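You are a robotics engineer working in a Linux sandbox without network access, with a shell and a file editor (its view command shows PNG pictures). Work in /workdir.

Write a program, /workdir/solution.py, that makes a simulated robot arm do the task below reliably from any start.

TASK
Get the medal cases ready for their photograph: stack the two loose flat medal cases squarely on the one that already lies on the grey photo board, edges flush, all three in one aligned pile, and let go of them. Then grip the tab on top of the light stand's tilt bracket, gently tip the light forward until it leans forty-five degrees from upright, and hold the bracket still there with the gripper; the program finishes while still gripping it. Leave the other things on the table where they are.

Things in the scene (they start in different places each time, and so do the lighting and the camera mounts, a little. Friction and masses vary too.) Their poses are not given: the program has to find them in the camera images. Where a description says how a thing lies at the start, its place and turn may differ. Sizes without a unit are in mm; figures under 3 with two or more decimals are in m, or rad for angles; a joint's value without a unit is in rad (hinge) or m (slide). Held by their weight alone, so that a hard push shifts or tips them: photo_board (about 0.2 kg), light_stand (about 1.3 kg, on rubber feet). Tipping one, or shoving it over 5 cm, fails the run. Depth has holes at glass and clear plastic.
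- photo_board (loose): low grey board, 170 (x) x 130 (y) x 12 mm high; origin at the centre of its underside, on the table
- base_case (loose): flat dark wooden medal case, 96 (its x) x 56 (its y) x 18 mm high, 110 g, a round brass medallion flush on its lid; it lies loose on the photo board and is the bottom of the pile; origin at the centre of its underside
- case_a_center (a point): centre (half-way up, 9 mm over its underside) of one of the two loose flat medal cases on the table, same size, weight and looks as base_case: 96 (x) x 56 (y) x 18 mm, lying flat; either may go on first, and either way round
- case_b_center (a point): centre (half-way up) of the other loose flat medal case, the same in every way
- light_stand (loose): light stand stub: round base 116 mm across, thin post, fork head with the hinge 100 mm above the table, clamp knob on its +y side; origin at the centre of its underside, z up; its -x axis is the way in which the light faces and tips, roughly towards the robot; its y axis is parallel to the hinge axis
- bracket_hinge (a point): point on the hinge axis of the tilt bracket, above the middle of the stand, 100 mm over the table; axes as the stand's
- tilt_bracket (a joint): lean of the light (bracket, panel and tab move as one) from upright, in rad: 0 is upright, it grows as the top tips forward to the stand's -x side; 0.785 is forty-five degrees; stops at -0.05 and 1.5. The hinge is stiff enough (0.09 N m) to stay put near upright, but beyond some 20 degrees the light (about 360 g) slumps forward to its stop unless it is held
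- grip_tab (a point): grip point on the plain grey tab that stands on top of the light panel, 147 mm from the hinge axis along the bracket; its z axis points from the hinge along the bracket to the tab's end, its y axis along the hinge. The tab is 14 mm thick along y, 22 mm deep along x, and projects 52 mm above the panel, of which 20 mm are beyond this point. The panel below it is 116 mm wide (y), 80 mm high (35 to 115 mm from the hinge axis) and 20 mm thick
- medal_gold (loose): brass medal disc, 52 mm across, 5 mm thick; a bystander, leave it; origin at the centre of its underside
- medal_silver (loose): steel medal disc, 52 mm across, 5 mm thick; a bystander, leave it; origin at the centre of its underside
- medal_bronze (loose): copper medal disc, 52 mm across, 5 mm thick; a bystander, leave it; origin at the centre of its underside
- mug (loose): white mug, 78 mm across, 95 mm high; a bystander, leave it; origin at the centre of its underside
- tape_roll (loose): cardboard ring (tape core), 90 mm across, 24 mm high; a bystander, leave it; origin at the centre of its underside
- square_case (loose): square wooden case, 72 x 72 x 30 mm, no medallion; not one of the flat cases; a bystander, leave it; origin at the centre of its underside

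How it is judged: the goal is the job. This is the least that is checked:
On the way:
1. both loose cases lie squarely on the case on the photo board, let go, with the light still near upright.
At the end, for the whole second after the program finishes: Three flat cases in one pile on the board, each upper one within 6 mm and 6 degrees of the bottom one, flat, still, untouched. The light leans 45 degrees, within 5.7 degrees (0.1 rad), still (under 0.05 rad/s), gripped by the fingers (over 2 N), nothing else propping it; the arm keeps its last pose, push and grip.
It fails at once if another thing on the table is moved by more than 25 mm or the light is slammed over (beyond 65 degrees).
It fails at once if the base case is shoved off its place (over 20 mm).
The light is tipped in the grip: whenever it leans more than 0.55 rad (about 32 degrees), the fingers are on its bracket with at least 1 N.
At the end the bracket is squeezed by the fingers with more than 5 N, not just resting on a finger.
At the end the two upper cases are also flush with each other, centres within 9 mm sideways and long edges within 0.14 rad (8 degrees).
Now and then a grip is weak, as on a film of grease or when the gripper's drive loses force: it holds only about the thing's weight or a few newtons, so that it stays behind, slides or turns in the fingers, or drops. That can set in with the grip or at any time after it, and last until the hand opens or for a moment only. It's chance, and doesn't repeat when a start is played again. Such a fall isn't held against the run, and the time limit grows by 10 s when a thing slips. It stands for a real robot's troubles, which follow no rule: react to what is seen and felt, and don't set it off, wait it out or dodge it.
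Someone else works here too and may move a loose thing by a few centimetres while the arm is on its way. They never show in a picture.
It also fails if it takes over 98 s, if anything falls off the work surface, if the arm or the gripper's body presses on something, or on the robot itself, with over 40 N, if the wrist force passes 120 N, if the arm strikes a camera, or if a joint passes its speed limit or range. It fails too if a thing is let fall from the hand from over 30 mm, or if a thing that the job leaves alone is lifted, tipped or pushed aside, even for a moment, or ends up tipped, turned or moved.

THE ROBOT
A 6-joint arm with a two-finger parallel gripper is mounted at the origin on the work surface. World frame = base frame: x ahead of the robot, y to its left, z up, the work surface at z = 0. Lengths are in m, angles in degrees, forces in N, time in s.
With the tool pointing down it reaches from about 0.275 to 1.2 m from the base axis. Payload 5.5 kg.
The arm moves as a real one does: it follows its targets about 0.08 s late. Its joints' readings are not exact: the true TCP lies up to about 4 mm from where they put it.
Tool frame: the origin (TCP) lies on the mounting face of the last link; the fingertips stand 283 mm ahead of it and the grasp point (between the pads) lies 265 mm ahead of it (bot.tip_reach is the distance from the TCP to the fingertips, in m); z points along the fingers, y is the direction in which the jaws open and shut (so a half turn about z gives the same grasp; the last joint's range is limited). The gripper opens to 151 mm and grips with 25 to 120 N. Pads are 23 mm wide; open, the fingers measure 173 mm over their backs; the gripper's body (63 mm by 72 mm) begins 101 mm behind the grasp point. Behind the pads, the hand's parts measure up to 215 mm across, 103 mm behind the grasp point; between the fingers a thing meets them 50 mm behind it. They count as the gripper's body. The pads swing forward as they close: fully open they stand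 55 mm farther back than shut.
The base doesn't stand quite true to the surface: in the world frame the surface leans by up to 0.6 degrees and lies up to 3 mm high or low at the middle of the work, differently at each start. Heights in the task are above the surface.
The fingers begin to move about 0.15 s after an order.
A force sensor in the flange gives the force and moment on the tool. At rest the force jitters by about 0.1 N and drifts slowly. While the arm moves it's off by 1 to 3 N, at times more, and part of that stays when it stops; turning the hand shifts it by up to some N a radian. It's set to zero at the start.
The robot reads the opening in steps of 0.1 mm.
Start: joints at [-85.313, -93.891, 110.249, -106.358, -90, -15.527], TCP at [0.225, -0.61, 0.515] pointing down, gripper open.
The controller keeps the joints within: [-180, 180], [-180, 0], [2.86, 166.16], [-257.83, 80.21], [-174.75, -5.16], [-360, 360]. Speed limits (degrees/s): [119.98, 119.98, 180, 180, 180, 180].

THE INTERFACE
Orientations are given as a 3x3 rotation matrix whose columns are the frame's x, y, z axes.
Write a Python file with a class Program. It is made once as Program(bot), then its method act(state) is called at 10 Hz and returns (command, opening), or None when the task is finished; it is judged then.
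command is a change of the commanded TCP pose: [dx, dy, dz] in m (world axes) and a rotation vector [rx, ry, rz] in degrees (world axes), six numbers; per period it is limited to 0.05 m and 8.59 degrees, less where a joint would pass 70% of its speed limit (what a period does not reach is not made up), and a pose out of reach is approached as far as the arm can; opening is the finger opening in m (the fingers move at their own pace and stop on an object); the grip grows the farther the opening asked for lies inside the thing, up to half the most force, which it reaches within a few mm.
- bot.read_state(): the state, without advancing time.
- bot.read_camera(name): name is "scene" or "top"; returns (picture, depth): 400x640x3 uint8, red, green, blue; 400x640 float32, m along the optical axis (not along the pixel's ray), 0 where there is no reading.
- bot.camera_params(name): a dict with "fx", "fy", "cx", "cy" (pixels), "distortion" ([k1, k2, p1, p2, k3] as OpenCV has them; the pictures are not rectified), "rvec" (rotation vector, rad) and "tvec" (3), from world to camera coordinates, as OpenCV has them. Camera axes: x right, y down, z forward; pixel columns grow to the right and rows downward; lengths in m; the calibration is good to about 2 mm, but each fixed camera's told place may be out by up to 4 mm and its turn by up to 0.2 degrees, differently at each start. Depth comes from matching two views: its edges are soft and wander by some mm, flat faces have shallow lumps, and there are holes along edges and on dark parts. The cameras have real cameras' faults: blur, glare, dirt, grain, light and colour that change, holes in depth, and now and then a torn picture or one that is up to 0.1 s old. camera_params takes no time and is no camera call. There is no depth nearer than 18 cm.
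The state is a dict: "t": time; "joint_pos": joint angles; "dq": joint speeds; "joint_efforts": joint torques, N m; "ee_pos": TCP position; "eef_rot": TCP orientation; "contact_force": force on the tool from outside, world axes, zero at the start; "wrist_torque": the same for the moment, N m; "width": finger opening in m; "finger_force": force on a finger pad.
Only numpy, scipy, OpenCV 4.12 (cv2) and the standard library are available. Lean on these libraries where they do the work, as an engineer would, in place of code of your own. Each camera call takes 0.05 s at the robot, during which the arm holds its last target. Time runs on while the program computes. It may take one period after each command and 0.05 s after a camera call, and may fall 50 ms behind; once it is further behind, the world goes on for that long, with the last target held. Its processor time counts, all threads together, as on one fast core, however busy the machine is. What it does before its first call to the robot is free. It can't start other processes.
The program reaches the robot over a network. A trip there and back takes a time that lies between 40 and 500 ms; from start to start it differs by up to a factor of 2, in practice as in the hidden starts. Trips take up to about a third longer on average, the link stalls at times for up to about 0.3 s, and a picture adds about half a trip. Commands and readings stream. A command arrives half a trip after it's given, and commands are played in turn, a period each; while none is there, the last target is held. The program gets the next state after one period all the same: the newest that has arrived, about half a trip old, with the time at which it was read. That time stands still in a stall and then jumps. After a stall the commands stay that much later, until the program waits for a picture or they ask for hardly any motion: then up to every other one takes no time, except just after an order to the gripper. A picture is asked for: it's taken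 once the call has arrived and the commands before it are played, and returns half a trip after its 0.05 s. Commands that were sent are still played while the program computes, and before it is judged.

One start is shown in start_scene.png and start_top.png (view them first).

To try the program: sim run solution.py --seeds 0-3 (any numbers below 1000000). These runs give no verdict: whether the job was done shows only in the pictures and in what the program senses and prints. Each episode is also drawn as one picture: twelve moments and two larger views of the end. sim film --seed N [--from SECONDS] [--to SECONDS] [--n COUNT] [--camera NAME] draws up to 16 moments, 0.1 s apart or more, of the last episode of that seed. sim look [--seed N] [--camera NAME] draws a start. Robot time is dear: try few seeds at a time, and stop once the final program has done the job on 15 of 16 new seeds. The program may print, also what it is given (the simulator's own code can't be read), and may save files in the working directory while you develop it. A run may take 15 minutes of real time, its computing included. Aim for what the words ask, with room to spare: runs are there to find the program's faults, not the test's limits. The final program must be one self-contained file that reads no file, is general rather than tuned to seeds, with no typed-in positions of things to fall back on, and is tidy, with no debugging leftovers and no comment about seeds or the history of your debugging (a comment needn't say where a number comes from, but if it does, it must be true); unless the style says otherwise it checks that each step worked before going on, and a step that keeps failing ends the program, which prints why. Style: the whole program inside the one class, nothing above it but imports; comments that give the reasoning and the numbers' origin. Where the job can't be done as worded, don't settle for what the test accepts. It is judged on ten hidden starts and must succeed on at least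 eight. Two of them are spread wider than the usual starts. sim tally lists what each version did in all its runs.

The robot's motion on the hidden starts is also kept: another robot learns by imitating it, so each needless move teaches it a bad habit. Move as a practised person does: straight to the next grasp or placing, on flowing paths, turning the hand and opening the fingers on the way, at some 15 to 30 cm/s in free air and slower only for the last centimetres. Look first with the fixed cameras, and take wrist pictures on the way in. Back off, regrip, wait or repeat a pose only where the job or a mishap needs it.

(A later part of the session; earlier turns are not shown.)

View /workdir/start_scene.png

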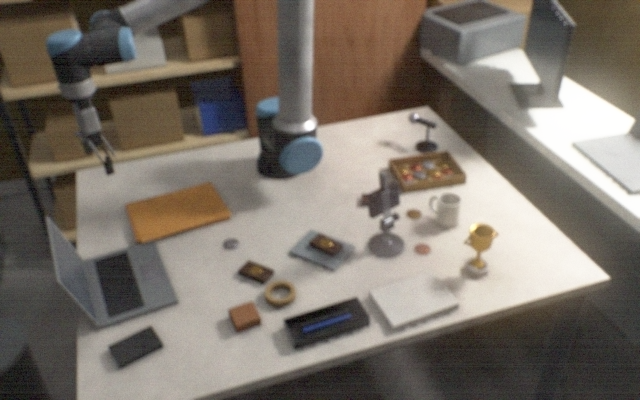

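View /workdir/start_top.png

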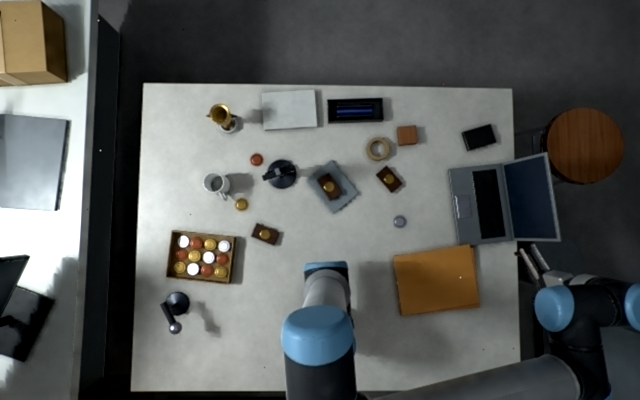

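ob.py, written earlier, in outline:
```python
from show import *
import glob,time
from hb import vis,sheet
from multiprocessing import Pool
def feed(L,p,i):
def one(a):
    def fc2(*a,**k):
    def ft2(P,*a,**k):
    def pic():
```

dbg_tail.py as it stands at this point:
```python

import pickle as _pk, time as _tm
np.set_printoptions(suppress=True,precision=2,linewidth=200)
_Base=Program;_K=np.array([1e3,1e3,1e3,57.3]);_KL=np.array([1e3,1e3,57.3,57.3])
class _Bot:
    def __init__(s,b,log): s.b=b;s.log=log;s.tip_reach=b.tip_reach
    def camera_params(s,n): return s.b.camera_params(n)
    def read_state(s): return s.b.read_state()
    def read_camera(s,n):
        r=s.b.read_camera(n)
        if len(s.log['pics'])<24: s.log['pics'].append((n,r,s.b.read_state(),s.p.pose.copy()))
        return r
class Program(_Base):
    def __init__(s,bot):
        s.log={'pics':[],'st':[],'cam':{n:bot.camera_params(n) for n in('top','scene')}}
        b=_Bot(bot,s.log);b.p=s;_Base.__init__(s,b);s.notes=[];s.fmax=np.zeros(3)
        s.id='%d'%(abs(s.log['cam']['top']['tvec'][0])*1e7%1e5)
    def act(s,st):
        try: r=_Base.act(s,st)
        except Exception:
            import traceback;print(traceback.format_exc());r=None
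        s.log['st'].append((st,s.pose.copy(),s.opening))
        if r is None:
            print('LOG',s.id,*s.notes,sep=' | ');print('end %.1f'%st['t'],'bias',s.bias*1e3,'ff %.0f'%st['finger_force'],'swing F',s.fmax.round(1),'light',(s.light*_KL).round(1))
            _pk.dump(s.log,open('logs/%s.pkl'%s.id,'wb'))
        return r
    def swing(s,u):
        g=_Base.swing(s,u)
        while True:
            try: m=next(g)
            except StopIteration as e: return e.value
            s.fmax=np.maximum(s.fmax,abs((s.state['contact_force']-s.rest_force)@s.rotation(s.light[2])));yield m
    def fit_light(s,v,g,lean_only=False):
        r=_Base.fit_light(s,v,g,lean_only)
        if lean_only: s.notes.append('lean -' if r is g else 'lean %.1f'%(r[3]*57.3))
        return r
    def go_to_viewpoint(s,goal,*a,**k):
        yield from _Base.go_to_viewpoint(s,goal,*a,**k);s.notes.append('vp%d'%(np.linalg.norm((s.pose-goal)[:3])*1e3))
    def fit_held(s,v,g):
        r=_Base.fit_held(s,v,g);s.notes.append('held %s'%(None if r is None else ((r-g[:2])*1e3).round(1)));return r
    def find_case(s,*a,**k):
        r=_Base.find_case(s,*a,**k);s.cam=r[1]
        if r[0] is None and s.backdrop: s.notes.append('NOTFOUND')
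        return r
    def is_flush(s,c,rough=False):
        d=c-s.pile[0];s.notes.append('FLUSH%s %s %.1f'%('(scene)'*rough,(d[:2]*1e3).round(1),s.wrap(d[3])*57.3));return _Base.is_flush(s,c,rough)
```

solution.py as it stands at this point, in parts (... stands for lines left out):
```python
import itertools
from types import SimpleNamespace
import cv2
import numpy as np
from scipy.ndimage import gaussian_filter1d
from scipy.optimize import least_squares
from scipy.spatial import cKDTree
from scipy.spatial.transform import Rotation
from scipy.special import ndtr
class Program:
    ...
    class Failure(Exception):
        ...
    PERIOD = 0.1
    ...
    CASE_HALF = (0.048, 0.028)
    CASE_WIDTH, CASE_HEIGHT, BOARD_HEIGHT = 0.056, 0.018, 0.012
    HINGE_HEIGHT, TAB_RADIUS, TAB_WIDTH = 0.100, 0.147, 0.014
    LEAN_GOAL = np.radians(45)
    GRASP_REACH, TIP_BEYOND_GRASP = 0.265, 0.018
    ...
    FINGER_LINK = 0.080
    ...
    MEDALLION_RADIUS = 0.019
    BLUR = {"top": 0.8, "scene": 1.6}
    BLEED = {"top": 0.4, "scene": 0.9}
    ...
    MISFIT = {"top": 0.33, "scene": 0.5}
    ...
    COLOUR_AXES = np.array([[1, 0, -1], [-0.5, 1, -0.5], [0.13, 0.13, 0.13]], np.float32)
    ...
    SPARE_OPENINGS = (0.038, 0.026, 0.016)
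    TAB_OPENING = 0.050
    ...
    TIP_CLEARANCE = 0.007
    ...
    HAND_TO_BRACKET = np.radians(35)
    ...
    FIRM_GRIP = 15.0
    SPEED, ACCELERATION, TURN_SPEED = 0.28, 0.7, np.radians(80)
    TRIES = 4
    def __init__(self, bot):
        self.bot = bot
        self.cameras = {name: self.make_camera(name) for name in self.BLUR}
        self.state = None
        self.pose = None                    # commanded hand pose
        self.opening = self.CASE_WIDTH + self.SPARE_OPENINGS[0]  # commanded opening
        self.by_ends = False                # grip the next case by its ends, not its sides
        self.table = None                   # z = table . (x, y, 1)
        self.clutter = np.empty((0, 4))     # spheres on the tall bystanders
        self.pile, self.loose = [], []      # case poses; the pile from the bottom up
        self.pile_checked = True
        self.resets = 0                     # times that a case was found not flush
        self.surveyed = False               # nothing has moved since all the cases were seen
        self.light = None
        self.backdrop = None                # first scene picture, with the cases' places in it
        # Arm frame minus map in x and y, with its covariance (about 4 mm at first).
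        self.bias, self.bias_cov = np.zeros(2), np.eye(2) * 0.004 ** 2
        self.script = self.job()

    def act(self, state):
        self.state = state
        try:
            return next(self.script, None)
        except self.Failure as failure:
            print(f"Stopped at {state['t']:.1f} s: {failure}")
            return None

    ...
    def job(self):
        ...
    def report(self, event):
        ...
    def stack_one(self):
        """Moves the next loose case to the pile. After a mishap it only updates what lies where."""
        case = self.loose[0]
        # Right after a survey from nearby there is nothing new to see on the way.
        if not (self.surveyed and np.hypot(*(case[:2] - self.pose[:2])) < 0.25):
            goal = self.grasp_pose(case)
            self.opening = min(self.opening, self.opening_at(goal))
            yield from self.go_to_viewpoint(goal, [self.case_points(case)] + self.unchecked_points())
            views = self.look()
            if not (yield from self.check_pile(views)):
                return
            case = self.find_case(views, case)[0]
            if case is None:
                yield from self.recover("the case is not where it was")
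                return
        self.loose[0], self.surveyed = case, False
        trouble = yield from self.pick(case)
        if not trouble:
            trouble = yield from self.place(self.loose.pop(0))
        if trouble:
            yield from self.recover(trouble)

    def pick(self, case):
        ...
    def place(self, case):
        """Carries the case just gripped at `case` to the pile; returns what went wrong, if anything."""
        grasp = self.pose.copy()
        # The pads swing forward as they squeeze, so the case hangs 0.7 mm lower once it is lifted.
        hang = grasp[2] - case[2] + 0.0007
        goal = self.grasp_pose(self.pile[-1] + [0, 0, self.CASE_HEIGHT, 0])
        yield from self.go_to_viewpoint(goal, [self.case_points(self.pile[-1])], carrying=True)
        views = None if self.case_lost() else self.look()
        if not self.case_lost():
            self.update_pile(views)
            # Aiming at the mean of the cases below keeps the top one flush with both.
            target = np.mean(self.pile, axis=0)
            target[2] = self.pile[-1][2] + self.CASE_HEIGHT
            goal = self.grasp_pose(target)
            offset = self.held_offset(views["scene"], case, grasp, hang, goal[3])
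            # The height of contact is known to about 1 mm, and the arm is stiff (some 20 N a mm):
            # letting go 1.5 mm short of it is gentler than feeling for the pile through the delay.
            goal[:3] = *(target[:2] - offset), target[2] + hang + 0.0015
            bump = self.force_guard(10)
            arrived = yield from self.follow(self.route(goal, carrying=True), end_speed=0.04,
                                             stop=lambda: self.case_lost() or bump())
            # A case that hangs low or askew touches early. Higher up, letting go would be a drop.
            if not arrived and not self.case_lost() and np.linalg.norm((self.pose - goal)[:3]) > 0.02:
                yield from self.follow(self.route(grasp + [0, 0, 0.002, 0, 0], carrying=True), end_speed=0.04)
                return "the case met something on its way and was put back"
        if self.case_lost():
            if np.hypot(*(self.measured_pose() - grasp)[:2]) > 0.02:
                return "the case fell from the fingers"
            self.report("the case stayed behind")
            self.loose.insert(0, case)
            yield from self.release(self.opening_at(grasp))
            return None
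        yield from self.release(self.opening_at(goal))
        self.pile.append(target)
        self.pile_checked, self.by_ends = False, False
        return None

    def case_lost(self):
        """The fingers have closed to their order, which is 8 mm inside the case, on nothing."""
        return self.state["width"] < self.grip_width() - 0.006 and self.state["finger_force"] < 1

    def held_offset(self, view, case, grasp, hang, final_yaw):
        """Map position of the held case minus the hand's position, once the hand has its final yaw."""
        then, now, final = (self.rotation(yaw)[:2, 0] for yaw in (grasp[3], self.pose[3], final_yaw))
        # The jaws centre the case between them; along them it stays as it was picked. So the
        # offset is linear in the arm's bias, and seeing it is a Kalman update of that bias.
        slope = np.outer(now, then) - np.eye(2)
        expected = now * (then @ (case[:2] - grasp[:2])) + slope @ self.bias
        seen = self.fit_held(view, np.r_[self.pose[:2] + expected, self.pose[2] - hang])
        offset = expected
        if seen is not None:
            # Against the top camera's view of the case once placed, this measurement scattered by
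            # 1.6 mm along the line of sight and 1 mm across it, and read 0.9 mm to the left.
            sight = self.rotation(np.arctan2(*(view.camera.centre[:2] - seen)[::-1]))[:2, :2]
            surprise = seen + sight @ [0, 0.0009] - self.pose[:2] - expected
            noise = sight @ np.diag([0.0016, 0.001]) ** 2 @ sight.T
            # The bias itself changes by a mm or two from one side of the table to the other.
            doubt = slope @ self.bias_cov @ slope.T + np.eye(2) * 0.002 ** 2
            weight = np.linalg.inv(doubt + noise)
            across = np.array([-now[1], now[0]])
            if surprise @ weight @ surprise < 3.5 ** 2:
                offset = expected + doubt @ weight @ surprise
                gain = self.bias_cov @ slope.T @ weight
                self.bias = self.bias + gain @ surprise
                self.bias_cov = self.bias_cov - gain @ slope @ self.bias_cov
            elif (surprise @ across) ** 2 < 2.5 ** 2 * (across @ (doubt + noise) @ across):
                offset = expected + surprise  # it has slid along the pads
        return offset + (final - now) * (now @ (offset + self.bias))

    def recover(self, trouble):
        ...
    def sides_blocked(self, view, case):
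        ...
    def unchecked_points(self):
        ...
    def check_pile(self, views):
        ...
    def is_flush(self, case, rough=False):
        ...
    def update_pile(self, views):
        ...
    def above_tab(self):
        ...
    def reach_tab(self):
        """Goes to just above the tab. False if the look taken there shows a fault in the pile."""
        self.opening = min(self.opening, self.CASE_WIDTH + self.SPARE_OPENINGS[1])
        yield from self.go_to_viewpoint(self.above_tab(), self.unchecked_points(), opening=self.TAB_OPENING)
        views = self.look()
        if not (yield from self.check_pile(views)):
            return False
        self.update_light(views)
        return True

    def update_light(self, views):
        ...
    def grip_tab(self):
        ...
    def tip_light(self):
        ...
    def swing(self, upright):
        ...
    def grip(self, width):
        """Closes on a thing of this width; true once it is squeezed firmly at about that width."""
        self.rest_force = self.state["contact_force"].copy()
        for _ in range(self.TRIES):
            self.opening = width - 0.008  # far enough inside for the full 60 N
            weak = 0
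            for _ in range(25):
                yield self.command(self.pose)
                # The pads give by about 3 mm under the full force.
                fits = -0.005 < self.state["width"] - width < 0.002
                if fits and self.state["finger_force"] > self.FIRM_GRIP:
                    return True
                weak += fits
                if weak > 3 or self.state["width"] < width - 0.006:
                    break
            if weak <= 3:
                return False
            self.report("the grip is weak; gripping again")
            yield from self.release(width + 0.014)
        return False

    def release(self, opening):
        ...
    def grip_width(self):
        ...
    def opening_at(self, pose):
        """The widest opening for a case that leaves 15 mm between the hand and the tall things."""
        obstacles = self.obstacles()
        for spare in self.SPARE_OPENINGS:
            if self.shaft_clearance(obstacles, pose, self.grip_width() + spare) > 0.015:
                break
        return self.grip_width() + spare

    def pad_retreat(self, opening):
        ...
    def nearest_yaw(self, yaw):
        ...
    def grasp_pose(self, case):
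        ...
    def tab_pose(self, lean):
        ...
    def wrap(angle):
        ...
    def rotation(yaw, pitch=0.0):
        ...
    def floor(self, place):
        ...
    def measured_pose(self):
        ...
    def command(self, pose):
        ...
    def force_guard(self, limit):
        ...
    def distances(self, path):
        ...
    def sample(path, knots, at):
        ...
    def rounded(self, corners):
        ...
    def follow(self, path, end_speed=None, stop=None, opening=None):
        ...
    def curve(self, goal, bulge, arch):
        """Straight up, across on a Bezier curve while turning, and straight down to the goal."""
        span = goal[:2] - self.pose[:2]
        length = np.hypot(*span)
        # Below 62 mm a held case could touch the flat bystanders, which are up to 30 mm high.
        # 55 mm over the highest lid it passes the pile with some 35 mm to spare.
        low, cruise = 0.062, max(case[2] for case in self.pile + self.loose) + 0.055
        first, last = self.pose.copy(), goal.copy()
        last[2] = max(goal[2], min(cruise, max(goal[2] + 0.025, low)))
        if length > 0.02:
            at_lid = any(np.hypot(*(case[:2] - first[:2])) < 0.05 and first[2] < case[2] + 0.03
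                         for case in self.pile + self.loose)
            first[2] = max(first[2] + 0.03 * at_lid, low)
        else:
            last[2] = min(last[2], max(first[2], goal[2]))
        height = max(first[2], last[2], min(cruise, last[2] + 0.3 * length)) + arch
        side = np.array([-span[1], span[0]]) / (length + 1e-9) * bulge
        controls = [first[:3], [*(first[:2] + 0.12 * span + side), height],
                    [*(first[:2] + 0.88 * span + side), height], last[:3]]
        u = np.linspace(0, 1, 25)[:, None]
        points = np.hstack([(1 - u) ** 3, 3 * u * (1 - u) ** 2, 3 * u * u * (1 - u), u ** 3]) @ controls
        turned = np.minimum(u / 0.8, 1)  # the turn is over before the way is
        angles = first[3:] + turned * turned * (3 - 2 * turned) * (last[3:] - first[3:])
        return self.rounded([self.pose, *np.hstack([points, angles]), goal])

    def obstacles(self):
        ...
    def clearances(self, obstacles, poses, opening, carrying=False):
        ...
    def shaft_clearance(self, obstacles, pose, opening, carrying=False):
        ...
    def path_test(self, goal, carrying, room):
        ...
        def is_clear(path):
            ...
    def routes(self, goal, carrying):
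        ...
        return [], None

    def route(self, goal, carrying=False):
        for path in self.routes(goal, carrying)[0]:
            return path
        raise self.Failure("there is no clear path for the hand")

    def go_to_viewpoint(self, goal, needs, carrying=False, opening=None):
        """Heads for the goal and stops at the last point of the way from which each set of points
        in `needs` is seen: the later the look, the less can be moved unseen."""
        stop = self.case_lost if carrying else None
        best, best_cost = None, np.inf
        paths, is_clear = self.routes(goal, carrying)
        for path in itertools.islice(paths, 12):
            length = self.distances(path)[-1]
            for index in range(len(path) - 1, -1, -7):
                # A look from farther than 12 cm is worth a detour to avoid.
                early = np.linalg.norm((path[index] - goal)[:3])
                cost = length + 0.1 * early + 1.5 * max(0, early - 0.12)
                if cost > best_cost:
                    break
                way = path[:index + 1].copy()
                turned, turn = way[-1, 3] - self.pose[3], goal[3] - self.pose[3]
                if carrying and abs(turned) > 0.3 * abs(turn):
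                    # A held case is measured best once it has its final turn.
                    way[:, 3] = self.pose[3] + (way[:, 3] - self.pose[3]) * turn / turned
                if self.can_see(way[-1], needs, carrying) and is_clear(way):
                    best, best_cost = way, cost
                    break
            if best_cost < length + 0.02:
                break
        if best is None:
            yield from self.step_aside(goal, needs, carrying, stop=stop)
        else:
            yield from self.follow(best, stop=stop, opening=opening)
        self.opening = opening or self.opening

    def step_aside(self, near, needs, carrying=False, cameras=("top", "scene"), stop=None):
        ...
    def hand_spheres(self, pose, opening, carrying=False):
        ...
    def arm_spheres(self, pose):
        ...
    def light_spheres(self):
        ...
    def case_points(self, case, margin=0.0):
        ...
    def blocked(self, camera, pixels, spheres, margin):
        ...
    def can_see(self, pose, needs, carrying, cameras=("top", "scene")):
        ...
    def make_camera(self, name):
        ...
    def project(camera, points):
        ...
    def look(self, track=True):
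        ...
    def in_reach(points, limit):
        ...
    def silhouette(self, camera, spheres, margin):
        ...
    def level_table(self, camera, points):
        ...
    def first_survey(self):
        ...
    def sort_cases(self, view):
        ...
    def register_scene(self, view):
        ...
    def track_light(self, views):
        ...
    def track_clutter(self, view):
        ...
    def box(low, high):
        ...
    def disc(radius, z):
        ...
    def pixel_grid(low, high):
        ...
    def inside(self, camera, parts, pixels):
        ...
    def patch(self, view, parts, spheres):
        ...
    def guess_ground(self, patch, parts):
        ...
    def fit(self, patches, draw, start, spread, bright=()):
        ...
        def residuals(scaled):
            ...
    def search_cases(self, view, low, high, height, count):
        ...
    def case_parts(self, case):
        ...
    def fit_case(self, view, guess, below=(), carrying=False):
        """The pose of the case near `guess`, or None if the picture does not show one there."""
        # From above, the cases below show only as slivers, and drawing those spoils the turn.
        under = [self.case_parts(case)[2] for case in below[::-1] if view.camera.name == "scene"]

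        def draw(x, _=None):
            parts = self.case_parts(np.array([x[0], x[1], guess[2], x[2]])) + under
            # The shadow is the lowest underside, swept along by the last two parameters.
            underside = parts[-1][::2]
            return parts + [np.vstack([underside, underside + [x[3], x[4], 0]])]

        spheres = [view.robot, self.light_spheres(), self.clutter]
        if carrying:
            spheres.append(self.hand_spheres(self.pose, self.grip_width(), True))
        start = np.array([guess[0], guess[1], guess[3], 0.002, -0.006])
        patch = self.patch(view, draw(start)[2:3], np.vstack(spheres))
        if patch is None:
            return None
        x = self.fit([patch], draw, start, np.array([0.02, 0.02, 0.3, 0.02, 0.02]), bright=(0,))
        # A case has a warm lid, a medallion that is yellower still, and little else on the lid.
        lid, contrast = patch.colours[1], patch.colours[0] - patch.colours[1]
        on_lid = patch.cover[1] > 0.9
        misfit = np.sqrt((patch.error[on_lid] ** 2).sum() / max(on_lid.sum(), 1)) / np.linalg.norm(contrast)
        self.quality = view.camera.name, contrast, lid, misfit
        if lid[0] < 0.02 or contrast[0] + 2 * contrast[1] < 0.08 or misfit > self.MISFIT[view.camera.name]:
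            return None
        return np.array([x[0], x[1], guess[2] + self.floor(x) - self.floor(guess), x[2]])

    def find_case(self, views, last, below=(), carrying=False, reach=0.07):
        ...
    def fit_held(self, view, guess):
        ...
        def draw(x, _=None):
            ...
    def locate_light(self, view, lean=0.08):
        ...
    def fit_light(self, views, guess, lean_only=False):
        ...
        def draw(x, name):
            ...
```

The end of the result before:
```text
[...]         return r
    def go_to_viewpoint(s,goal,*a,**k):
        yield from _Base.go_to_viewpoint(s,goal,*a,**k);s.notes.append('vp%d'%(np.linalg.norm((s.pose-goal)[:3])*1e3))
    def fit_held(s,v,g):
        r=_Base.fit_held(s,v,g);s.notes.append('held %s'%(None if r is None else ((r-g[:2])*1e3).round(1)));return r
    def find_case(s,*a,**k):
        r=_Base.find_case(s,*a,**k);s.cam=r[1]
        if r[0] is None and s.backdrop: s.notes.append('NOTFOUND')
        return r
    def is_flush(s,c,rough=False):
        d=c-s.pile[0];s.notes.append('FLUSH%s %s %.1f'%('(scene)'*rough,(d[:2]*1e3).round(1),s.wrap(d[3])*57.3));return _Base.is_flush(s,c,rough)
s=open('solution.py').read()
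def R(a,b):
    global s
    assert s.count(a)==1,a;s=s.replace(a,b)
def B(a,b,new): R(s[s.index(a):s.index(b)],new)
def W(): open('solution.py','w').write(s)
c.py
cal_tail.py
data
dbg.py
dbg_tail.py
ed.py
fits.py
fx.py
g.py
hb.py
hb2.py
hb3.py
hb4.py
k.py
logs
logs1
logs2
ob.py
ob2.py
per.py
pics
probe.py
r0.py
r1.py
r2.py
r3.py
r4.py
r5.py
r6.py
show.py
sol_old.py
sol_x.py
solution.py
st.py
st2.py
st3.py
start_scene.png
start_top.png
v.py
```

```bash
cd /workdir && sed -n 252,267p solution.py; echo ......; sed -n 740,882p solution.py; echo .....; sed -n 1098,1200p solution.py
```

```bash
cd /workdir && cat r5.py r6.py show.py; ls -t logs | head -20
```

```text
        return [] if self.pile_checked else [self.case_points(self.pile[-1])]

    def check_pile(self, views):
        """Is the case placed last flush? If not, it counts as loose again."""
        if self.pile_checked:
            return True
        seen, camera = self.find_case(views, self.pile[-1], below=self.pile[:-1])
        if camera == "top" and self.is_flush(seen):
            self.pile[-1][:2] = seen[:2]  # the jaws set its turn more exactly than it can be seen
        elif camera == "top" and np.hypot(*(seen - self.pile[0])[:2]) < 0.012:
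            self.report("the case is not flush; setting it again")
            self.pile.pop()
            self.loose.insert(0, seen)
            self.pile_checked, self.surveyed, self.resets = True, True, self.resets + 1
            return False
        elif camera != "scene" or not self.is_flush(seen, rough=True):
......
            if self.table is None:
                self.level_table(camera, points)
                points = camera.rays * depth[..., None] + camera.centre.astype(np.float32)
            height = points @ np.float32([-self.table[0], -self.table[1], 1]) - np.float32(self.table[2])
            bare = (np.abs(height[::4, ::4]) < 0.012) & self.in_reach(points[::4, ::4], 0.75)
            white = np.median(picture[::4, ::4][bare], axis=0).astype(np.float32)
            views[name] = SimpleNamespace(
                camera=camera, points=points, height=height, valid=depth > 0, robot=robot,
                colour=cv2.transform(picture.astype(np.float32), self.COLOUR_AXES / white),
                clear=~self.silhouette(camera, robot, 5))
        if track and self.light is not None:
            self.track_light(views)
            self.track_clutter(views["top"])
        return views

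    @staticmethod
    def in_reach(points, limit):
        """In front of the robot, between its nearest reach and `limit`."""
        radius = np.hypot(points[..., 0], points[..., 1])
        return (points[..., 0] > 0.1) & (radius > 0.25) & (radius < limit)

    def silhouette(self, camera, spheres, margin):
        mask = np.zeros((400, 640), np.uint8)
        radii = camera.focal * spheres[:, 3] / ((spheres[:, :3] - camera.centre) @ camera.turn[2]) + margin
        for (u, v), radius in zip(self.project(camera, spheres[:, :3]), radii):
            cv2.circle(mask, (round(u), round(v)), round(radius), 1, -1)
        return mask > 0

    def level_table(self, camera, points):
        """The table's lean comes from depth. Its height is better known from the task (within
        3 mm of zero) than from the camera, so most of the difference is put on the camera."""
        points = points[::2, ::2][self.in_reach(points[::2, ::2], 0.8)].astype(float)
        plan = np.c_[points[:, :2], np.ones(len(points))]
        plane = np.array([0, 0, np.median(points[np.abs(points[:, 2]) < 0.02, 2])])
        for band in (0.01, 0.006, 0.005):
            bare = np.abs(points[:, 2] - plan @ plane) < band
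            plane = np.linalg.lstsq(plan[bare], points[bare, 2], rcond=None)[0]
        error = 0.8 * points[bare, 2].mean()
        camera.centre[2] -= error
        self.table = plane - [0, 0, error]

    def first_survey(self):
        """Finds everything while the arm is still out of the way, and registers the scene camera."""
        for _ in range(self.TRIES):
            views = self.look(track=False)
            self.light = self.locate_light(views["top"])
            if self.light is not None:
                self.track_clutter(views["top"])
                if self.sort_cases(views["top"]) and self.register_scene(views["scene"]):
                    self.light = self.fit_light(views, self.fit_light(views, self.light))
                    self.backdrop = SimpleNamespace(colour=views["scene"].colour, cases=self.pile + self.loose)
                    return
        raise self.Failure("the light and the three cases are not all to be seen")

    def sort_cases(self, view):
        """Splits the cases in view into pile and loose ones; false if they do not add up to three."""
        cases = []
        for guess in self.search_cases(view, (0.1, -0.7), (0.95, 0.7), 0.024, 6):
            lid = np.zeros((400, 640), np.uint8)
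            outline = np.round(self.project(view.camera, self.case_points(guess, -0.012))).astype(np.int32)
            cv2.fillConvexPoly(lid, cv2.convexHull(outline), 1)
            heights = view.height[(lid > 0) & view.valid]
            if len(heights) < 20 or not 0.01 < np.median(heights) < 0.08:
                continue
            # The lid's height from depth is snapped to the table (level 0) or a level of the pile.
            levels = np.r_[self.CASE_HEIGHT, self.BOARD_HEIGHT + self.CASE_HEIGHT * np.arange(1, 4)]
            level = np.abs(levels - np.median(heights)).argmin()
            ray = guess[:3] - view.camera.centre
            guess[:3] += ray * (self.floor(guess) + levels[level] - guess[2]) / ray[2]
            case = self.fit_case(view, guess)
            if case is not None:
                cases.append((level, case))
                if sum(max(level, 1) for level, _ in cases) >= 3:
                    break
        # The pile's top is the highest case; among equals, the one nearest to the pile's old place.
        cases.sort(key=lambda item: (-item[0], np.hypot(*(item[1] - self.pile[0])[:2]) if self.pile else 0))
        if not cases or not 1 <= cases[0][0] <= len(self.pile) + 1 or cases[0][0] + len(cases) - 1 != 3:
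            return False
        level, top = cases[0]
        self.pile = self.pile[:level - 1]
        self.loose = sorted((case for _, case in cases[1:]), key=lambda case: np.hypot(*(case[:2] - self.pose[:2])))
        if self.pile:
            top[3] = self.pile[0][3] + self.wrap(top[3] - self.pile[0][3])
        if self.pile and not self.is_flush(top):
            self.loose.insert(0, top)
            self.resets += 1
        else:
            self.pile.append(top)
        self.pile_checked = True
        return True

    def register_scene(self, view):
        """Fits the scene camera's warp to the cases that both cameras see; false if there is none."""
        plan, shifts = [], []
        for case in self.pile + self.loose:
            seen = self.find_case({"scene": view}, case, reach=0.04)[0]
            if seen is not None and abs(seen[3] - case[3]) < np.radians(6):
                plan.append([*case[:2], 1])
                shifts.append(seen[:2] - case[:2])
        if plan:
            # The shift varied by up to about 1 % of the distance in trials; each is good to about 1 mm.
            prior = np.diag([0.001 / 0.01, 0.001 / 0.01, 0])
            view.camera.warp[:, :2] = np.linalg.lstsq(np.vstack([plan, prior]),
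                                                      np.vstack([shifts, np.zeros((3, 2))]), rcond=None)[0]
        return bool(plan)

    def track_light(self, views):
        """Follows the light if depth shows it 2 cm or more from its place in every view that has it."""
        found = [self.locate_light(view, self.light[3]) for view in views.values()]
        moves = [(np.hypot(*(pose - self.light)[:2]), pose) for pose in found if pose is not None]
        moves = [(distance, pose) for distance, pose in moves if distance < 0.12]
        if moves and min(distance for distance, _ in moves) > 0.018:
            seen = self.fit_light(views, self.fit_light(views, moves[0][1]))
            if np.hypot(*(seen - self.light)[:2]) > 0.01:
                self.report("the light has been moved")
                self.light = seen

    def track_clutter(self, view):
        """Notes the things over 60 mm high, but for the light and the pile; those hidden now are kept."""
        tall = (view.valid & view.clear & (view.height > 0.06) & (view.height < 0.45)).astype(np.uint8)
        # Opening the mask removes the stray depths that hang at the edges of things.
        points = view.points[cv2.morphologyEx(tall, cv2.MORPH_OPEN, np.ones((2, 2), np.uint8)) & tall > 0]
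        points = points[self.in_reach(points, 1.0)]
        for place in [self.light, self.pose, *self.pile[:1]]:
            points = points[np.hypot(*(points[:, :2] - place[:2]).T) > 0.085]
        cells = np.unique(np.round(points / 0.016).astype(int) @ [1, 1000, 1000000], return_index=True)[1]
        u, v = np.round(self.project(view.camera, self.clutter[:, :3])).astype(int).T
        hidden = ~view.clear[np.clip(v, 0, 399), np.clip(u, 0, 639)]
        self.clutter = np.vstack([np.c_[points[cells], np.full(len(cells), 0.012)], self.clutter[hidden]])

    # ------------------------------------------------------------------ fitting drawn models

    @staticmethod
    def box(low, high):
        return np.array(list(itertools.product(*zip(low, high))))

    @staticmethod
    def disc(radius, z):
        angles = np.linspace(0, 2 * np.pi, 20, endpoint=False)
        radius *= 1.006  # gives the polygon the circle's mean radius
        return np.c_[radius * np.cos(angles), radius * np.sin(angles), np.full(20, z)]

    @staticmethod
.....
        ground = self.floor(guess)

        def draw(x, name):
            # The last two parameters take up what is left of the scene camera's registration error.
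            origin = np.array([*(x[:2] + x[4:] * (name == "scene")), ground])
            bracket, stand = self.rotation(x[2], -x[3]).T, self.rotation(x[2]).T
            moving, fixed = shapes[name]
            return ([shape @ bracket + origin + [0, 0, self.HINGE_HEIGHT] for shape in moving]
                    + [shape @ stand + origin for shape in fixed])

        start = np.r_[guess, 0, 0]
        patches = [self.patch(view, draw(start, name), view.robot) for name, view in views.items()]
        patches = [patch for patch in patches if patch is not None]
        # At 45 degrees the tab moves along the scene camera's line of sight: that view is not enough.
        if len(patches) < (2 if lean_only else 1):
            return guess
        for patch in patches:
            patch.ground = self.guess_ground(patch, draw(start, patch.camera.name))
        slack = 0.002 if len(patches) == 2 else 1e-5
        place, turn = (0.001, 0.005) if lean_only else (0.02, 0.3)
        return self.fit(patches, draw, start, np.array([place, place, turn, 0.3, slack, slack]))[:4]
```

```text
from ob import *
import os
for f in sorted(glob.glob('logs/*.pkl'),key=os.path.getmtime)[-int(sys.argv[1]):]:
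    L=pickle.load(open(f,'rb'));S=L['st'];o=[]
    for i in range(12,len(S)-8):
        F=lambda a,b:np.array([s[0]['contact_force'][2] for s in S[i+a:i+b]])
        if S[i-1][2]<.05 and S[i][2]>.06 and S[i][1][2]<.15: o.append('rel@%.1f %.0f'%(S[i][0]['t'],F(-3,6).max()-np.median(F(-12,-4))))
        if S[i-1][2]>.06 and .04<S[i][2]<.049: o.append('grip@%.1f %.0f'%(S[i][0]['t'],F(-3,8).max()-np.median(F(-12,-4))))
    print(f,*o,sep=' | ')
from ob import *
import os
for f in sorted(glob.glob('logs/*.pkl'),key=os.path.getmtime)[-14:]:
    L=pickle.load(open(f,'rb'));S=L['st'];i=0
    while i<len(S):
        if .04<S[i][2]<.049:
            j=i
            while S[j][2]<.05: j+=1
            w=np.array([s[0]['width']*1e3 for s in S[i:j]]);ff=np.array([s[0]['finger_force'] for s in S[i:j]]);k=np.argmax(ff>15)
            Fz=np.array([s[0]['contact_force'][2] for s in S]);b=np.median(Fz[i-8:i-3])
            print(f[5:-4],'%.1f'%S[i][0]['t'],'w',w[k:k+5],w[-1].round(1),'ffmin %.0f end %.0f'%(ff[k+1:].min(),ff[-1]),'Fz',Fz[i+k-1:i+k+3]-b,'rel %.0f'%(Fz[j-3:j+6].max()-b),'z',(S[i][1][:3]*1e3).round());i=j
        i+=1
import sys,pickle,cv2,numpy as np
from solution import Program
np.set_printoptions(suppress=True,precision=1,linewidth=200)
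class B:
    def __init__(s,L): s.L=L
    def camera_params(s,n): return s.L['cam'][n]
def load(i):
    L=pickle.load(open('logs/%s.pkl'%i,'rb'));return L,Program(B(L))
if __name__=='__main__':
  L,p=load(sys.argv[1])
  if sys.argv[2]=='st':
    for st,pose,op in L['st']:
        if float(sys.argv[3])<=st['t']<=float(sys.argv[4]):
            p.state=st;p.pose=pose;m=p.measured_pose();m[3]=pose[3]+p.wrap(m[3]-pose[3]);k=[1e3,1e3,1e3,57.3,57.3]
            print('%.2f'%st['t'],pose*k,(m-pose)*k,'op%.0f w%.1f ff%.1f'%(op*1e3,st['width']*1e3,st['finger_force']),st['contact_force'],(st['wrist_torque']*10))
  if sys.argv[2]=='pics':
    T=[]
    for i in map(int,sys.argv[3:]):
      row=[]
      for n,(im,d),st,pose in L['pics'][2*i:2*i+2]:
        c=p.cameras[n];S=np.vstack([p.hand_spheres(pose,False,st['width']),p.arm_spheres(pose)]);u=p.project(c,pose[None,:3])[0].round()
        f=4 if n=='top' else 6;r=(100,60) if n=='top' else (60,40)
        o=cv2.resize(im[...,::-1],None,fx=f,fy=f,interpolation=cv2.INTER_CUBIC)
        m=cv2.resize(p.silhouette(c,S,0).astype('u1'),None,fx=f,fy=f,interpolation=0)
        cv2.drawContours(o,cv2.findContours(m,cv2.RETR_LIST,cv2.CHAIN_APPROX_NONE)[0],-1,(0,255,0),1)
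        row.append(cv2.getRectSubPix(o,(2*r[0]*f,2*r[1]*f),(u[0]*f,u[1]*f)))
      T.append(np.hstack(row))
    cv2.imwrite('pics/T.png',np.vstack(T))
71686.pkl
85682.pkl
96929.pkl
7797.pkl
18698.pkl
74078.pkl
80946.pkl
14484.pkl
25170.pkl
85136.pkl
89585.pkl
40727.pkl
26876.pkl
71679.pkl
```

```bash
cd /workdir && cp solution.py sol_v2.py && python r6.py; cat > r7.py <<'E'
from ob import *
import os
for f in sorted(glob.glob('logs/*.pkl'),key=os.path.getmtime)[-14:]:
    L=pickle.load(open(f,'rb'));S=L['st'];i=0
    while i<len(S):
        if .04<S[i][2]<.049:
            j=i
            while S[j][2]<.05: j+=1
            w=np.array([s[0]['width']*1e3 for s in S[i:j]]);ff=np.array([s[0]['finger_force'] for s in S[i:j]]);k=np.argmax(ff>15)
            if ff[k+1:].min()<45 or np.ptp(w[k+2:])>.15:
                print(f,S[i][0]['t']);print(' w',w[k-1:].round(1));print(' f',ff[k-1:].round())
            i=j
        i+=1
E
python r7.py
```

```text
71679 5.0 w [53.1 53.  52.9 52.9 52.9] 52.9 ffmin 63 end 63 Fz [-0.4 19.4  8.8 -2.2] rel -0 z [ 487. -353.   21.]
71679 12.6 w [53.  53.  52.9 52.9 54.9] 52.3 ffmin 22 end 66 Fz [-0.2 10.4 10.3 -2.8] rel 22 z [359. 290.  19.]
26876 5.3 w [53.3 53.3 53.3 53.3 53.3] 53.3 ffmin 63 end 63 Fz [-0.4  8.6  8.7 -2.3] rel 0 z [ 533. -283.   23.]
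26876 13.0 w [53.4 53.4 53.3 53.3 53.3] 53.3 ffmin 63 end 63 Fz [-0.5  6.3  8.3  1. ] rel -0 z [522. 267.  20.]
40727 5.0 w [53.4 53.4 53.4 53.4 53.4] 53.4 ffmin 63 end 63 Fz [ 5.7  7.5  7.6 -2.3] rel 0 z [ 495. -395.   18.]
40727 12.9 w [53.4 53.4 53.4 53.4 53.4] 53.4 ffmin 62 end 63 Fz [ 0.4  9.7  9.8 -1.2] rel 1 z [449. 125.  20.]
89585 4.9 w [53.3 53.3 53.2 53.2 53.2] 53.2 ffmin 63 end 63 Fz [-0.7  8.4  8.4 -2.4] rel -0 z [ 480. -219.   19.]
89585 12.4 w [53.3 53.3 53.3 53.3 53.3] 53.3 ffmin 62 end 63 Fz [-0.5  8.7  9.3  9.2] rel -0 z [486. 304.  22.]
85136 4.9 w [53.9 53.2 53.1 53.1 53.1] 52.7 ffmin 11 end 67 Fz [ 1.  32.3 10.2 -0.7] rel 29 z [ 433. -323.   24.]
85136 12.1 w [53.3 53.3 53.2 53.2 53.2] 53.2 ffmin 63 end 63 Fz [-0.7 13.7  8.6 -3. ] rel -0 z [529. 157.  20.]
25170 4.9 w [53.3 53.3 53.3 53.3 53.3] 53.3 ffmin 63 end 63 Fz [-0.2  8.4  8.6 -2.4] rel -0 z [ 519. -236.   22.]
25170 11.7 w [53.3 53.3 53.2 53.2 53.2] 53.2 ffmin 63 end 63 Fz [ 0.1  9.3  9.9 -1.2] rel 1 z [430. 140.  22.]
14484 4.3 w [53.3 53.3 53.3 53.3 53.3] 53.3 ffmin 63 end 63 Fz [-0.4  9.2  9.  -2.8] rel 0 z [ 412. -298.   17.]
14484 12.3 w [72.1 72.  68.3 53.6 53.3] 53.3 ffmin 0 end 63 Fz [ 0.1 44.8 -1.1 -0.2] rel 1 z [543. 100.  20.]
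80946 4.5 w [54.  53.2 53.2 53.1 53.1] 53.1 ffmin 62 end 63 Fz [-0.7 37.1 11.5 11.5] rel -0 z [ 490. -311.   21.]
80946 11.6 w [53.2 53.1 53.  53.  53. ] 53.0 ffmin 62 end 63 Fz [-0.5 21.   7.7 -1.6] rel -0 z [431. 283.  21.]
74078 4.5 w [53.6 53.6 53.4 53.4 53.4] 53.4 ffmin 63 end 63 Fz [-0.5  8.8  8.7 -2.8] rel -0 z [ 372. -225.   21.]
74078 12.0 w [53.4 53.4 53.4 53.4 53.4] 52.8 ffmin 8 end 68 Fz [-1.1  8.3  8.   8. ] rel 52 z [555. 125.  20.]
18698 4.5 w [53.3 53.3 53.2 53.2 53.2] 53.2 ffmin 63 end 63 Fz [ 4.4  8.3  8.2 -2.6] rel 0 z [ 599. -275.   21.]
18698 12.6 w [53.4 53.4 53.2 53.2 53.2] 52.4 ffmin 9 end 67 Fz [ 0.4 11.8 11.9 -2.7] rel 60 z [382. 174.  19.]
18698 23.4 w [53.3 53.2 55.5 55.8 52.9] 52.9 ffmin 3 end 64 Fz [ 0.1 10.1  2.7 -2.1] rel 21 z [ 418. -136.   68.]
7797 4.8 w [53.2 53.2 53.2 53.2 53.2] 53.2 ffmin 63 end 63 Fz [ 7.4  8.6  8.4 -2.6] rel -0 z [ 596. -319.   18.]
7797 12.6 w [53.2 53.2 53.2 53.2 53.2] 53.2 ffmin 63 end 63 Fz [ 0.   8.1  9.7 -1.8] rel 0 z [496. 283.  23.]
96929 4.2 w [54.8 54.8 54.6 54.6 54.6] 54.6 ffmin 59 end 61 Fz [-0.  12.  11.8 -2.3] rel 0 z [ 459. -210.   20.]
96929 11.1 w [53.4 53.4 53.3 53.3 53.3] 53.3 ffmin 63 end 63 Fz [-0.8 13.5  8.  -2.7] rel -0 z [406. 146.  20.]
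85682 4.5 w [53.3 53.2 53.2 53.2 53.2] 53.2 ffmin 63 end 63 Fz [-0.1 14.3 10.1  9.8] rel 3 z [ 542. -361.   20.]
85682 13.2 w [53.6 53.6 53.6 53.4 53.4] 53.4 ffmin 62 end 63 Fz [ 0.8 11.1 11.  11. ] rel 0 z [404. 363.  21.]
71686 4.6 w [53.3 53.3 53.2 53.2 53.2] 53.2 ffmin 62 end 63 Fz [ 5.2 10.5 10.5 -1.8] rel 0 z [ 506. -333.   19.]
71686 11.7 w [53.2 53.2 53.2 53.  53. ] 53.0 ffmin 62 end 63 Fz [ 0.8 11.9 11.9 11.4] rel 1 z [421. 153.  19.]
71686 21.5 w [53.2 53.2 55.4 55.8] 55.8 ffmin 3 end 3 Fz [ 6.9  8.4  8.5 -2.3] rel 8 z [ 564. -108.   67.]
71686 24.6 w [53.2 53.2 53.1 53.1 53.1] 53.1 ffmin 63 end 63 Fz [ 5.4  8.9  8.9 -2.4] rel 0 z [ 564. -107.   67.]
logs/71679.pkl 12.6333
 w [57.1 53.  53.  52.9 52.9 54.9 52.3 52.3 52.3 52.3 52.3 52.3 52.3 52.3 52.3 52.3 52.3 52.3 52.3 52.3 52.3 52.3 52.3 52.3 52.3 52.3 52.3 52.3 52.3 52.3 52.3 52.3 52.3 52.3 52.3]
 f [ 0. 62. 62. 63. 63. 22. 66. 66. 66. 66. 66. 66. 66. 66. 66. 66. 66. 66. 66. 66. 66. 66. 66. 66. 66. 66. 66. 66. 66. 66. 66. 66. 66. 66. 66.]
logs/85136.pkl 4.925
 w [70.4 53.9 53.2 53.1 53.1 53.1 55.4 55.5 55.5 55.5 55.5 55.5 55.5 55.5 55.5 55.5 55.5 55.5 55.5 55.5 55.5 52.7 52.7]
 f [ 0. 48. 62. 63. 63. 63. 14. 11. 11. 11. 11. 11. 11. 11. 11. 11. 11. 11. 11. 11. 11. 67. 67.]
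logs/14484.pkl 12.2917
 w [72.  72.1 72.  68.3 53.6 53.3 53.3 53.3 53.3 53.3 53.3 53.3 53.3 53.3 53.3 53.3 53.3 53.3 53.3 53.3 53.3 53.3 53.3 53.3 53.3 53.3 53.3 53.3 53.3 53.3 53.3 53.3 53.3 53.3 53.3 53.3 53.3 53.3]
 f [ 0. 23.  0.  0. 60. 63. 63. 63. 63. 63. 63. 63. 63. 63. 63. 63. 63. 63. 63. 63. 63. 63. 63. 63. 63. 63. 63. 63. 63. 63. 63. 63. 63. 63. 63. 63. 63. 63.]
logs/74078.pkl 12.0333
 w [58.4 53.4 53.4 53.4 53.4 53.4 53.4 53.4 53.4 53.4 53.4 54.  55.6 52.8 52.8 52.8 52.8 52.8 52.8 52.8 52.8 52.8 52.8 52.8 52.8 52.8 52.8 52.8 52.8 52.8 52.8 52.8]
 f [ 0. 64. 64. 64. 64. 63. 63. 63. 63. 63. 63. 52.  8. 68. 68. 68. 68. 68. 68. 68. 68. 68. 68. 68. 68. 68. 68. 68. 68. 68. 68. 68.]
logs/18698.pkl 12.6
 w [58.4 53.4 53.4 53.2 53.2 53.2 53.2 53.2 53.2 53.2 53.2 53.2 53.2 53.2 53.2 55.6 52.4 52.4 52.4 52.4 52.4 52.4 52.4 52.4 52.4 52.4 52.4 52.4 52.4 52.4 52.4]
 f [ 0. 61. 61. 63. 63. 63. 63. 63. 63. 63. 63. 63. 63. 63. 63.  9. 67. 67. 67. 67. 67. 67. 67. 67. 67. 67. 67. 67. 67. 67. 67.]
logs/18698.pkl 23.4083
 w [57.1 53.3 53.2 55.5 55.8 52.9 52.9 52.9 52.9 52.9 52.9 52.9 52.9 52.9 52.9 52.9 52.9 52.9 52.9]
 f [ 0. 63. 63. 15.  3. 64. 64. 64. 64. 64. 64. 64. 64. 64. 64. 64. 64. 64. 64.]
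logs/71686.pkl 11.725
 w [57.1 53.2 53.2 53.2 53.  53.  53.  53.  53.  53.  53.  53.  53.  53.  53.  53.  53.  53.  53.  53.  53.  53.  53.  53.  53.  53. ]
 f [ 0. 62. 62. 62. 63. 63. 63. 63. 63. 63. 63. 63. 63. 63. 63. 63. 63. 63. 63. 63. 63. 63. 63. 63. 63. 63.]
logs/71686.pkl 21.4667
 w [55.8 53.2 53.2 55.4 55.8]
 f [ 5. 64. 64. 15.  3.]
```

```bash
cd /workdir && cat > e1.py <<'E'
exec(open('ed.py').read())
R('''        self.by_ends = False                # grip the next case by its ends, not its sides
''','''        self.by_ends = False                # grip the next case by its ends, not its sides
        self.rest_force = np.zeros(3)       # wrist force just before the last grip
        self.widths = {}                    # finger openings read since the last grip, by time
''')
R('''        self.state = state
        try:''','''        self.state = state
        self.widths[state["t"]] = state["width"]
        try:''')
B('''        # The pads swing forward as they squeeze, so''','''        if self.case_lost():
            if np.hypot(*(self.measured''','''        # The pads swing forward as they squeeze, so the case hangs 0.7 mm lower once it is lifted.
        hang = grasp[2] - case[2] + 0.0007
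        goal = self.grasp_pose(self.pile[-1] + [0, 0, self.CASE_HEIGHT, 0])
        yield from self.go_to_viewpoint(goal, [self.case_points(self.pile[-1])], carrying=True)
        views = None if self.case_lost() else self.look()
        if not self.case_lost():
            self.update_pile(views)
            # Aiming at the mean of the cases below keeps the top one flush with both.
            target = np.mean(self.pile, axis=0)
            target[2] = self.pile[-1][2] + self.CASE_HEIGHT
            goal = self.grasp_pose(target)
            offset = self.held_offset(views["scene"], case, grasp, hang + self.sag(), goal[3])
            # The height of contact is known to about 1 mm, and the arm is stiff (some 20 N a mm):
            # letting go 1.5 mm short of it is gentler than feeling for the pile through the delay.
            goal[:3] = *(target[:2] - offset), target[2] + hang + 0.0015
            yield from self.lower(goal)
            # A case that hangs askew touches early. Higher up, letting go would be a drop.
            if not self.case_lost() and np.linalg.norm((self.pose - goal)[:3]) > 0.02:
                yield from self.lower(grasp + [0, 0, 0.002, 0, 0])
                return "the case met something on its way and was put back"
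''')
R('''    def case_lost(self):''','''    def lower(self, goal):
        """Takes the held case down to the goal, unless it is lost or touches something first."""
        bump, sag = self.force_guard(10), None
        while sag != self.sag() and not (self.case_lost() or bump()):
            sag = self.sag()
            yield from self.follow(self.route(goal + [0, 0, sag, 0, 0], carrying=True), end_speed=0.04,
                                   stop=lambda: self.case_lost() or bump() or sag != self.sag())

    def sag(self):
        """How far the held case has slid down the pads. A sound grip keeps its width within 0.2 mm;
        where it did not, the case was found to hang 3 to 5 mm lower."""
        widths = list(self.widths.values())[1:]
        return 0.004 if widths and np.ptp(widths) > 0.00035 else 0.0

    def case_lost(self):''')
R('''            # 1.6 mm along the line of sight and 1 mm across it, and read 0.9 mm to the left.
''','''            # 1.6 mm along the line of sight and 1 mm across it, and read 0.9 mm to the left.
            # An error in a sagged case's height shows as one along the line of sight.
''')
R("np.diag([0.0016, 0.001]) ** 2","np.diag([0.0016 + 0.6 * self.sag(), 0.001]) ** 2")
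R('''                if fits and self.state["finger_force"] > self.FIRM_GRIP:
                    return True''','''                if fits and self.state["finger_force"] > self.FIRM_GRIP:
                    self.widths.clear()
                    return True''')
R('''        if length > 0.02:
            at_lid''','''        if length > 0.02 or bulge or arch:
            at_lid''')
R('''                early = np.linalg.norm((path[index] - goal)[:3])
''','''                early = np.linalg.norm((path[index] - goal)[:3])
                if early < standoff:
                    continue
''')
R('''def go_to_viewpoint(self, goal, needs, carrying=False, opening=None):
        """Heads for the goal and stops at the last point of the way from which each set of points
        in `needs` is seen: the later the look, the less can be moved unseen."""''','''def go_to_viewpoint(self, goal, needs, carrying=False, opening=None, standoff=0.05):
        """Heads for the goal and stops at the last point of the way, at least `standoff` before it,
        from which each set of points in `needs` is seen: the later the look, the less can be moved unseen."""''')
R('''self.go_to_viewpoint(self.above_tab(), self.unchecked_points(), opening=self.TAB_OPENING)''','''self.go_to_viewpoint(self.above_tab(), self.unchecked_points(), opening=self.TAB_OPENING, standoff=0)''')
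R('''            case = self.find_case(views, case)[0]
            if case is None:
                yield from self.recover("the case is not where it was")
                return
''','''            seen, camera = self.find_case(views, case)
            if seen is None:
                yield from self.recover("the case is not where it was")
                return
            # A small change in the scene picture is more likely that camera's error than a move.
            if camera == "top" or np.hypot(*(seen - case)[:2]) > 0.007 or abs(seen[3] - case[3]) > np.radians(8):
                case = seen
''')
R("leaves 15 mm between","leaves 8 mm between")
R("self.grip_width() + spare) > 0.015","self.grip_width() + spare) > 0.008")
R("        self.quality = view.camera.name, contrast, lid, misfit\n","")
W()
E
python e1.py && python - <<'E'
s=open('/workdir/dbg_tail.py').read()
s=s.replace("s.notes.append('held %s'%(","s.notes.append('SAG '*(s.sag()>0)+'held %s'%(")
open('/workdir/dbg_tail.py','w').write(s)
E
cat solution.py dbg_tail.py > dbg.py; sim run dbg.py --seeds 28-35 | grep -v drawn; python r6.py | tail -17
```

```text
seed 28: ran (25.91 s, 1.93 s of it while the program computed)
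  peaks (forces smoothed over 0.04 s; joint_speed as a share of its limit): {'wrist_N': 15.11, 'joint_speed': 0.41}
  printed:
    LOG | 15005 | vp68 | vp95 | held [-8.1 10.1] | vp58 | FLUSH [-1.1 -0.5] -0.1 | vp80 | held [ 1.4 -1.5] | vp0 | FLUSH(scene) [1.3 0.7] 2.3 | lean 44.4
    end 24.0 bias [ 1.01 -7.45] ff 60 swing F [1.3 4.  6.2] light [590.1  52.4 -12.5  45. ]
seed 29: ran (25.63 s, 1.66 s of it while the program computed)
  peaks (forces smoothed over 0.04 s; joint_speed as a share of its limit): {'wrist_N': 15.65, 'joint_speed': 0.31}
  printed:
    LOG | 99904 | vp55 | vp104 | held [-2.8  1.7] | vp59 | FLUSH [-1.3  2.1] 2.0 | vp93 | held [0.7 0.4] | vp0 | FLUSH(scene) [-0.5  1.7] 2.6 | lean -
    end 23.8 bias [-0.53 -2.21] ff 62 swing F [6.7 2.3 7.1] light [654.7  20.8  -1.9  45. ]
seed 30: ran (25.19 s, 1.6 s of it while the program computed)
  peaks (forces smoothed over 0.04 s; joint_speed as a share of its limit): {'wrist_N': 14.57, 'joint_speed': 0.42}
  printed:
    LOG | 92314 | vp82 | vp98 | held [-0.5  1. ] | vp114 | FLUSH(scene) [0.7 0.7] -2.2 | vp104 | held [ 3.9 -0.1] | vp0 | FLUSH(scene) [ 2.  -1.4] -2.1 | lean -
    end 23.5 bias [-1.7  -1.77] ff 60 swing F [ 3.7  1.1 10.5] light [670.2  30.5  -1.8  45. ]
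seed 31: ran (26.3 s, 2.01 s of it while the program computed)
  peaks (forces smoothed over 0.04 s; joint_speed as a share of its limit): {'wrist_N': 14.95, 'joint_speed': 0.47}; upsets: ['case_a was moved 18 mm at 10.0 s']
  printed:
    LOG | 25597 | vp68 | vp110 | held [7.1 2.1] | vp80 | FLUSH(scene) [2.8 0.8] 0.0 | vp100 | held [ 5.3 -0.9] | vp0 | FLUSH(scene) [ 2.6 -0.1] 1.7 | lean 46.1
    end 24.4 bias [-5.25 -4.01] ff 60 swing F [6.  3.3 6.6] light [639.7  -5.3  24.4  45. ]
seed 32: ran (22.75 s, 1.5 s of it while the program computed)
  peaks (forces smoothed over 0.04 s; joint_speed as a share of its limit): {'wrist_N': 14.51, 'joint_speed': 0.29}
  printed:
    LOG | 11323 | vp68 | vp99 | NOTFOUND | held [5.4 4.6] | vp109 | FLUSH [ 0.2 -1. ] 1.8 | vp172 | held [1. 4.] | vp13 | FLUSH [ 0.7 -2.7] -2.2 | lean 44.4
    end 21.0 bias [-1.44 -7.77] ff 60 swing F [2.7 2.6 5.2] light [598.7  29.4  10.3  45. ]
seed 33: ran (25.24 s, 1.58 s of it while the program computed)
  peaks (forces smoothed over 0.04 s; joint_speed as a share of its limit): {'wrist_N': 17.4, 'joint_speed': 0.37}; upsets: ['case_a was moved 18 mm at 9.1 s']
  printed:
    LOG | 16652 | vp82 | vp58 | held [3.8 1. ] | vp138 | FLUSH(scene) [-2.8  0.6] 3.3 | vp129 | held [-4.2 -0.2] | vp0 | FLUSH(scene) [ 1.5 -0.2] 1.1 | lean 46.7
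    end 23.3 bias [-1.48 -0.69] ff 60 swing F [1.6 4.6 9. ] light [660.3 128.5  -9.7  45. ]
seed 34: ran (23.96 s, 1.43 s of it while the program computed)
  peaks (forces smoothed over 0.04 s; joint_speed as a share of its limit): {'wrist_N': 15.11, 'joint_speed': 0.33}
  printed:
    LOG | 55620 | vp55 | vp103 | held [-1.   0.2] | vp52 | FLUSH [-0.8 -0. ] 0.9 | vp89 | held [ 1.6 -1.3] | vp0 | FLUSH(scene) [1.6 0.5] 1.0 | lean 44.7
    end 22.2 bias [-0.03 -0.74] ff 60 swing F [3.3 2.4 6.8] light [541.9 -10.4 -19.2  45. ]
seed 35: ran (24.74 s, 1.52 s of it while the program computed)
  peaks (forces smoothed over 0.04 s; joint_speed as a share of its limit): {'wrist_N': 15.38, 'joint_speed': 0.43}; upsets: ['case_a was moved 22 mm at 2.1 s']
  printed:
    LOG | 37127 | vp68 | vp155 | held [-3.5  1.3] | vp151 | FLUSH [ 2.7 -1.2] 2.3 | vp63 | held [ 1.8 -0.1] | vp0 | FLUSH(scene) [ 1.8 -0.1] -2.0 | lean 46.0
    end 23.0 bias [-0.2 -2.8] ff 60 swing F [4.4 1.1 6.8] light [624.6 107.9  -7.6  45. ]
8 run
71686 24.6 w [53.2 53.2 53.1 53.1 53.1] 53.1 ffmin 63 end 63 Fz [ 5.4  8.9  8.9 -2.4] rel 0 z [ 564. -107.   67.]
92314 4.7 w [53.3 53.3 53.2 53.2 53.2] 53.2 ffmin 63 end 63 Fz [ 6.9  8.8  8.9 -2.2] rel -0 z [ 471. -348.   21.]
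92314 12.3 w [53.2 53.2 53.2 53.2 53.2] 53.2 ffmin 63 end 63 Fz [ 3.8  8.2  8.1 -2.7] rel -0 z [553. 185.  19.]
15005 4.8 w [53.4 53.4 53.3 53.3 53.3] 53.3 ffmin 63 end 63 Fz [ 0.3  9.3  9.1 -2.3] rel 0 z [ 530. -348.   21.]
15005 12.7 w [53.3 53.3 53.3 53.3 53.3] 53.3 ffmin 63 end 63 Fz [-0.1  9.5  9.4 -2. ] rel 0 z [559. 244.  23.]
25597 4.5 w [53.3 53.3 53.3 53.3 53.3] 53.3 ffmin 63 end 63 Fz [ 3.9  9.3  9.3 -2.3] rel 0 z [ 493. -340.   19.]
25597 12.6 w [54.  53.4 53.4 53.3 53.3] 53.3 ffmin 62 end 63 Fz [ 0.1 33.4 10.7 10.8] rel 0 z [515. 169.  21.]
99904 4.5 w [53.6 53.6 53.6 53.6 53.6] 53.6 ffmin 63 end 63 Fz [ 0.3  7.7  7.6 -2.9] rel 0 z [ 558. -394.   22.]
99904 12.2 w [53.4 53.4 53.4 53.4 53.4] 53.4 ffmin 63 end 63 Fz [ 0.   9.7  9.9 -1.5] rel 1 z [529. 274.  16.]
11323 4.5 w [53.4 53.4 53.4 53.4 53.4] 53.4 ffmin 63 end 63 Fz [-1.   4.7  7.3 -3.5] rel -0 z [ 495. -211.   19.]
11323 11.2 w [53.4 53.3 53.3 53.3 53.3] 53.3 ffmin 63 end 63 Fz [ 0.1 14.1  6.9 -2.4] rel 0 z [446. 224.  20.]
55620 4.3 w [54.8 53.  53.  53.  52.9] 52.9 ffmin 63 end 63 Fz [-0.3 32.8  8.6  8.5] rel 0 z [ 507. -400.   19.]
55620 11.3 w [53.2 53.1 53.1 53.1 53.1] 53.1 ffmin 63 end 63 Fz [ 0.1 18.5  9.2 -1.8] rel 0 z [449. 157.  19.]
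16652 4.3 w [53.2 53.2 53.1 53.1 53.1] 53.1 ffmin 62 end 63 Fz [-0.8 10.   9.8 -3. ] rel -1 z [ 411. -340.   22.]
16652 11.4 w [53.3 53.3 53.1 53.1 53.1] 53.1 ffmin 62 end 63 Fz [ 0.2 11.9 11.8 -1.8] rel -0 z [477.  87.  20.]
37127 4.4 w [53.9 53.2 53.2 53.2 53.2] 53.2 ffmin 63 end 63 Fz [-0.4 28.2  8.5 -2.2] rel 0 z [ 558. -268.   19.]
37127 11.8 w [53.9 53.3 53.2 53.1 53.1] 53.1 ffmin 62 end 63 Fz [ 0.4 34.9 10.8 -1.3] rel 1 z [438. 185.  22.]
```

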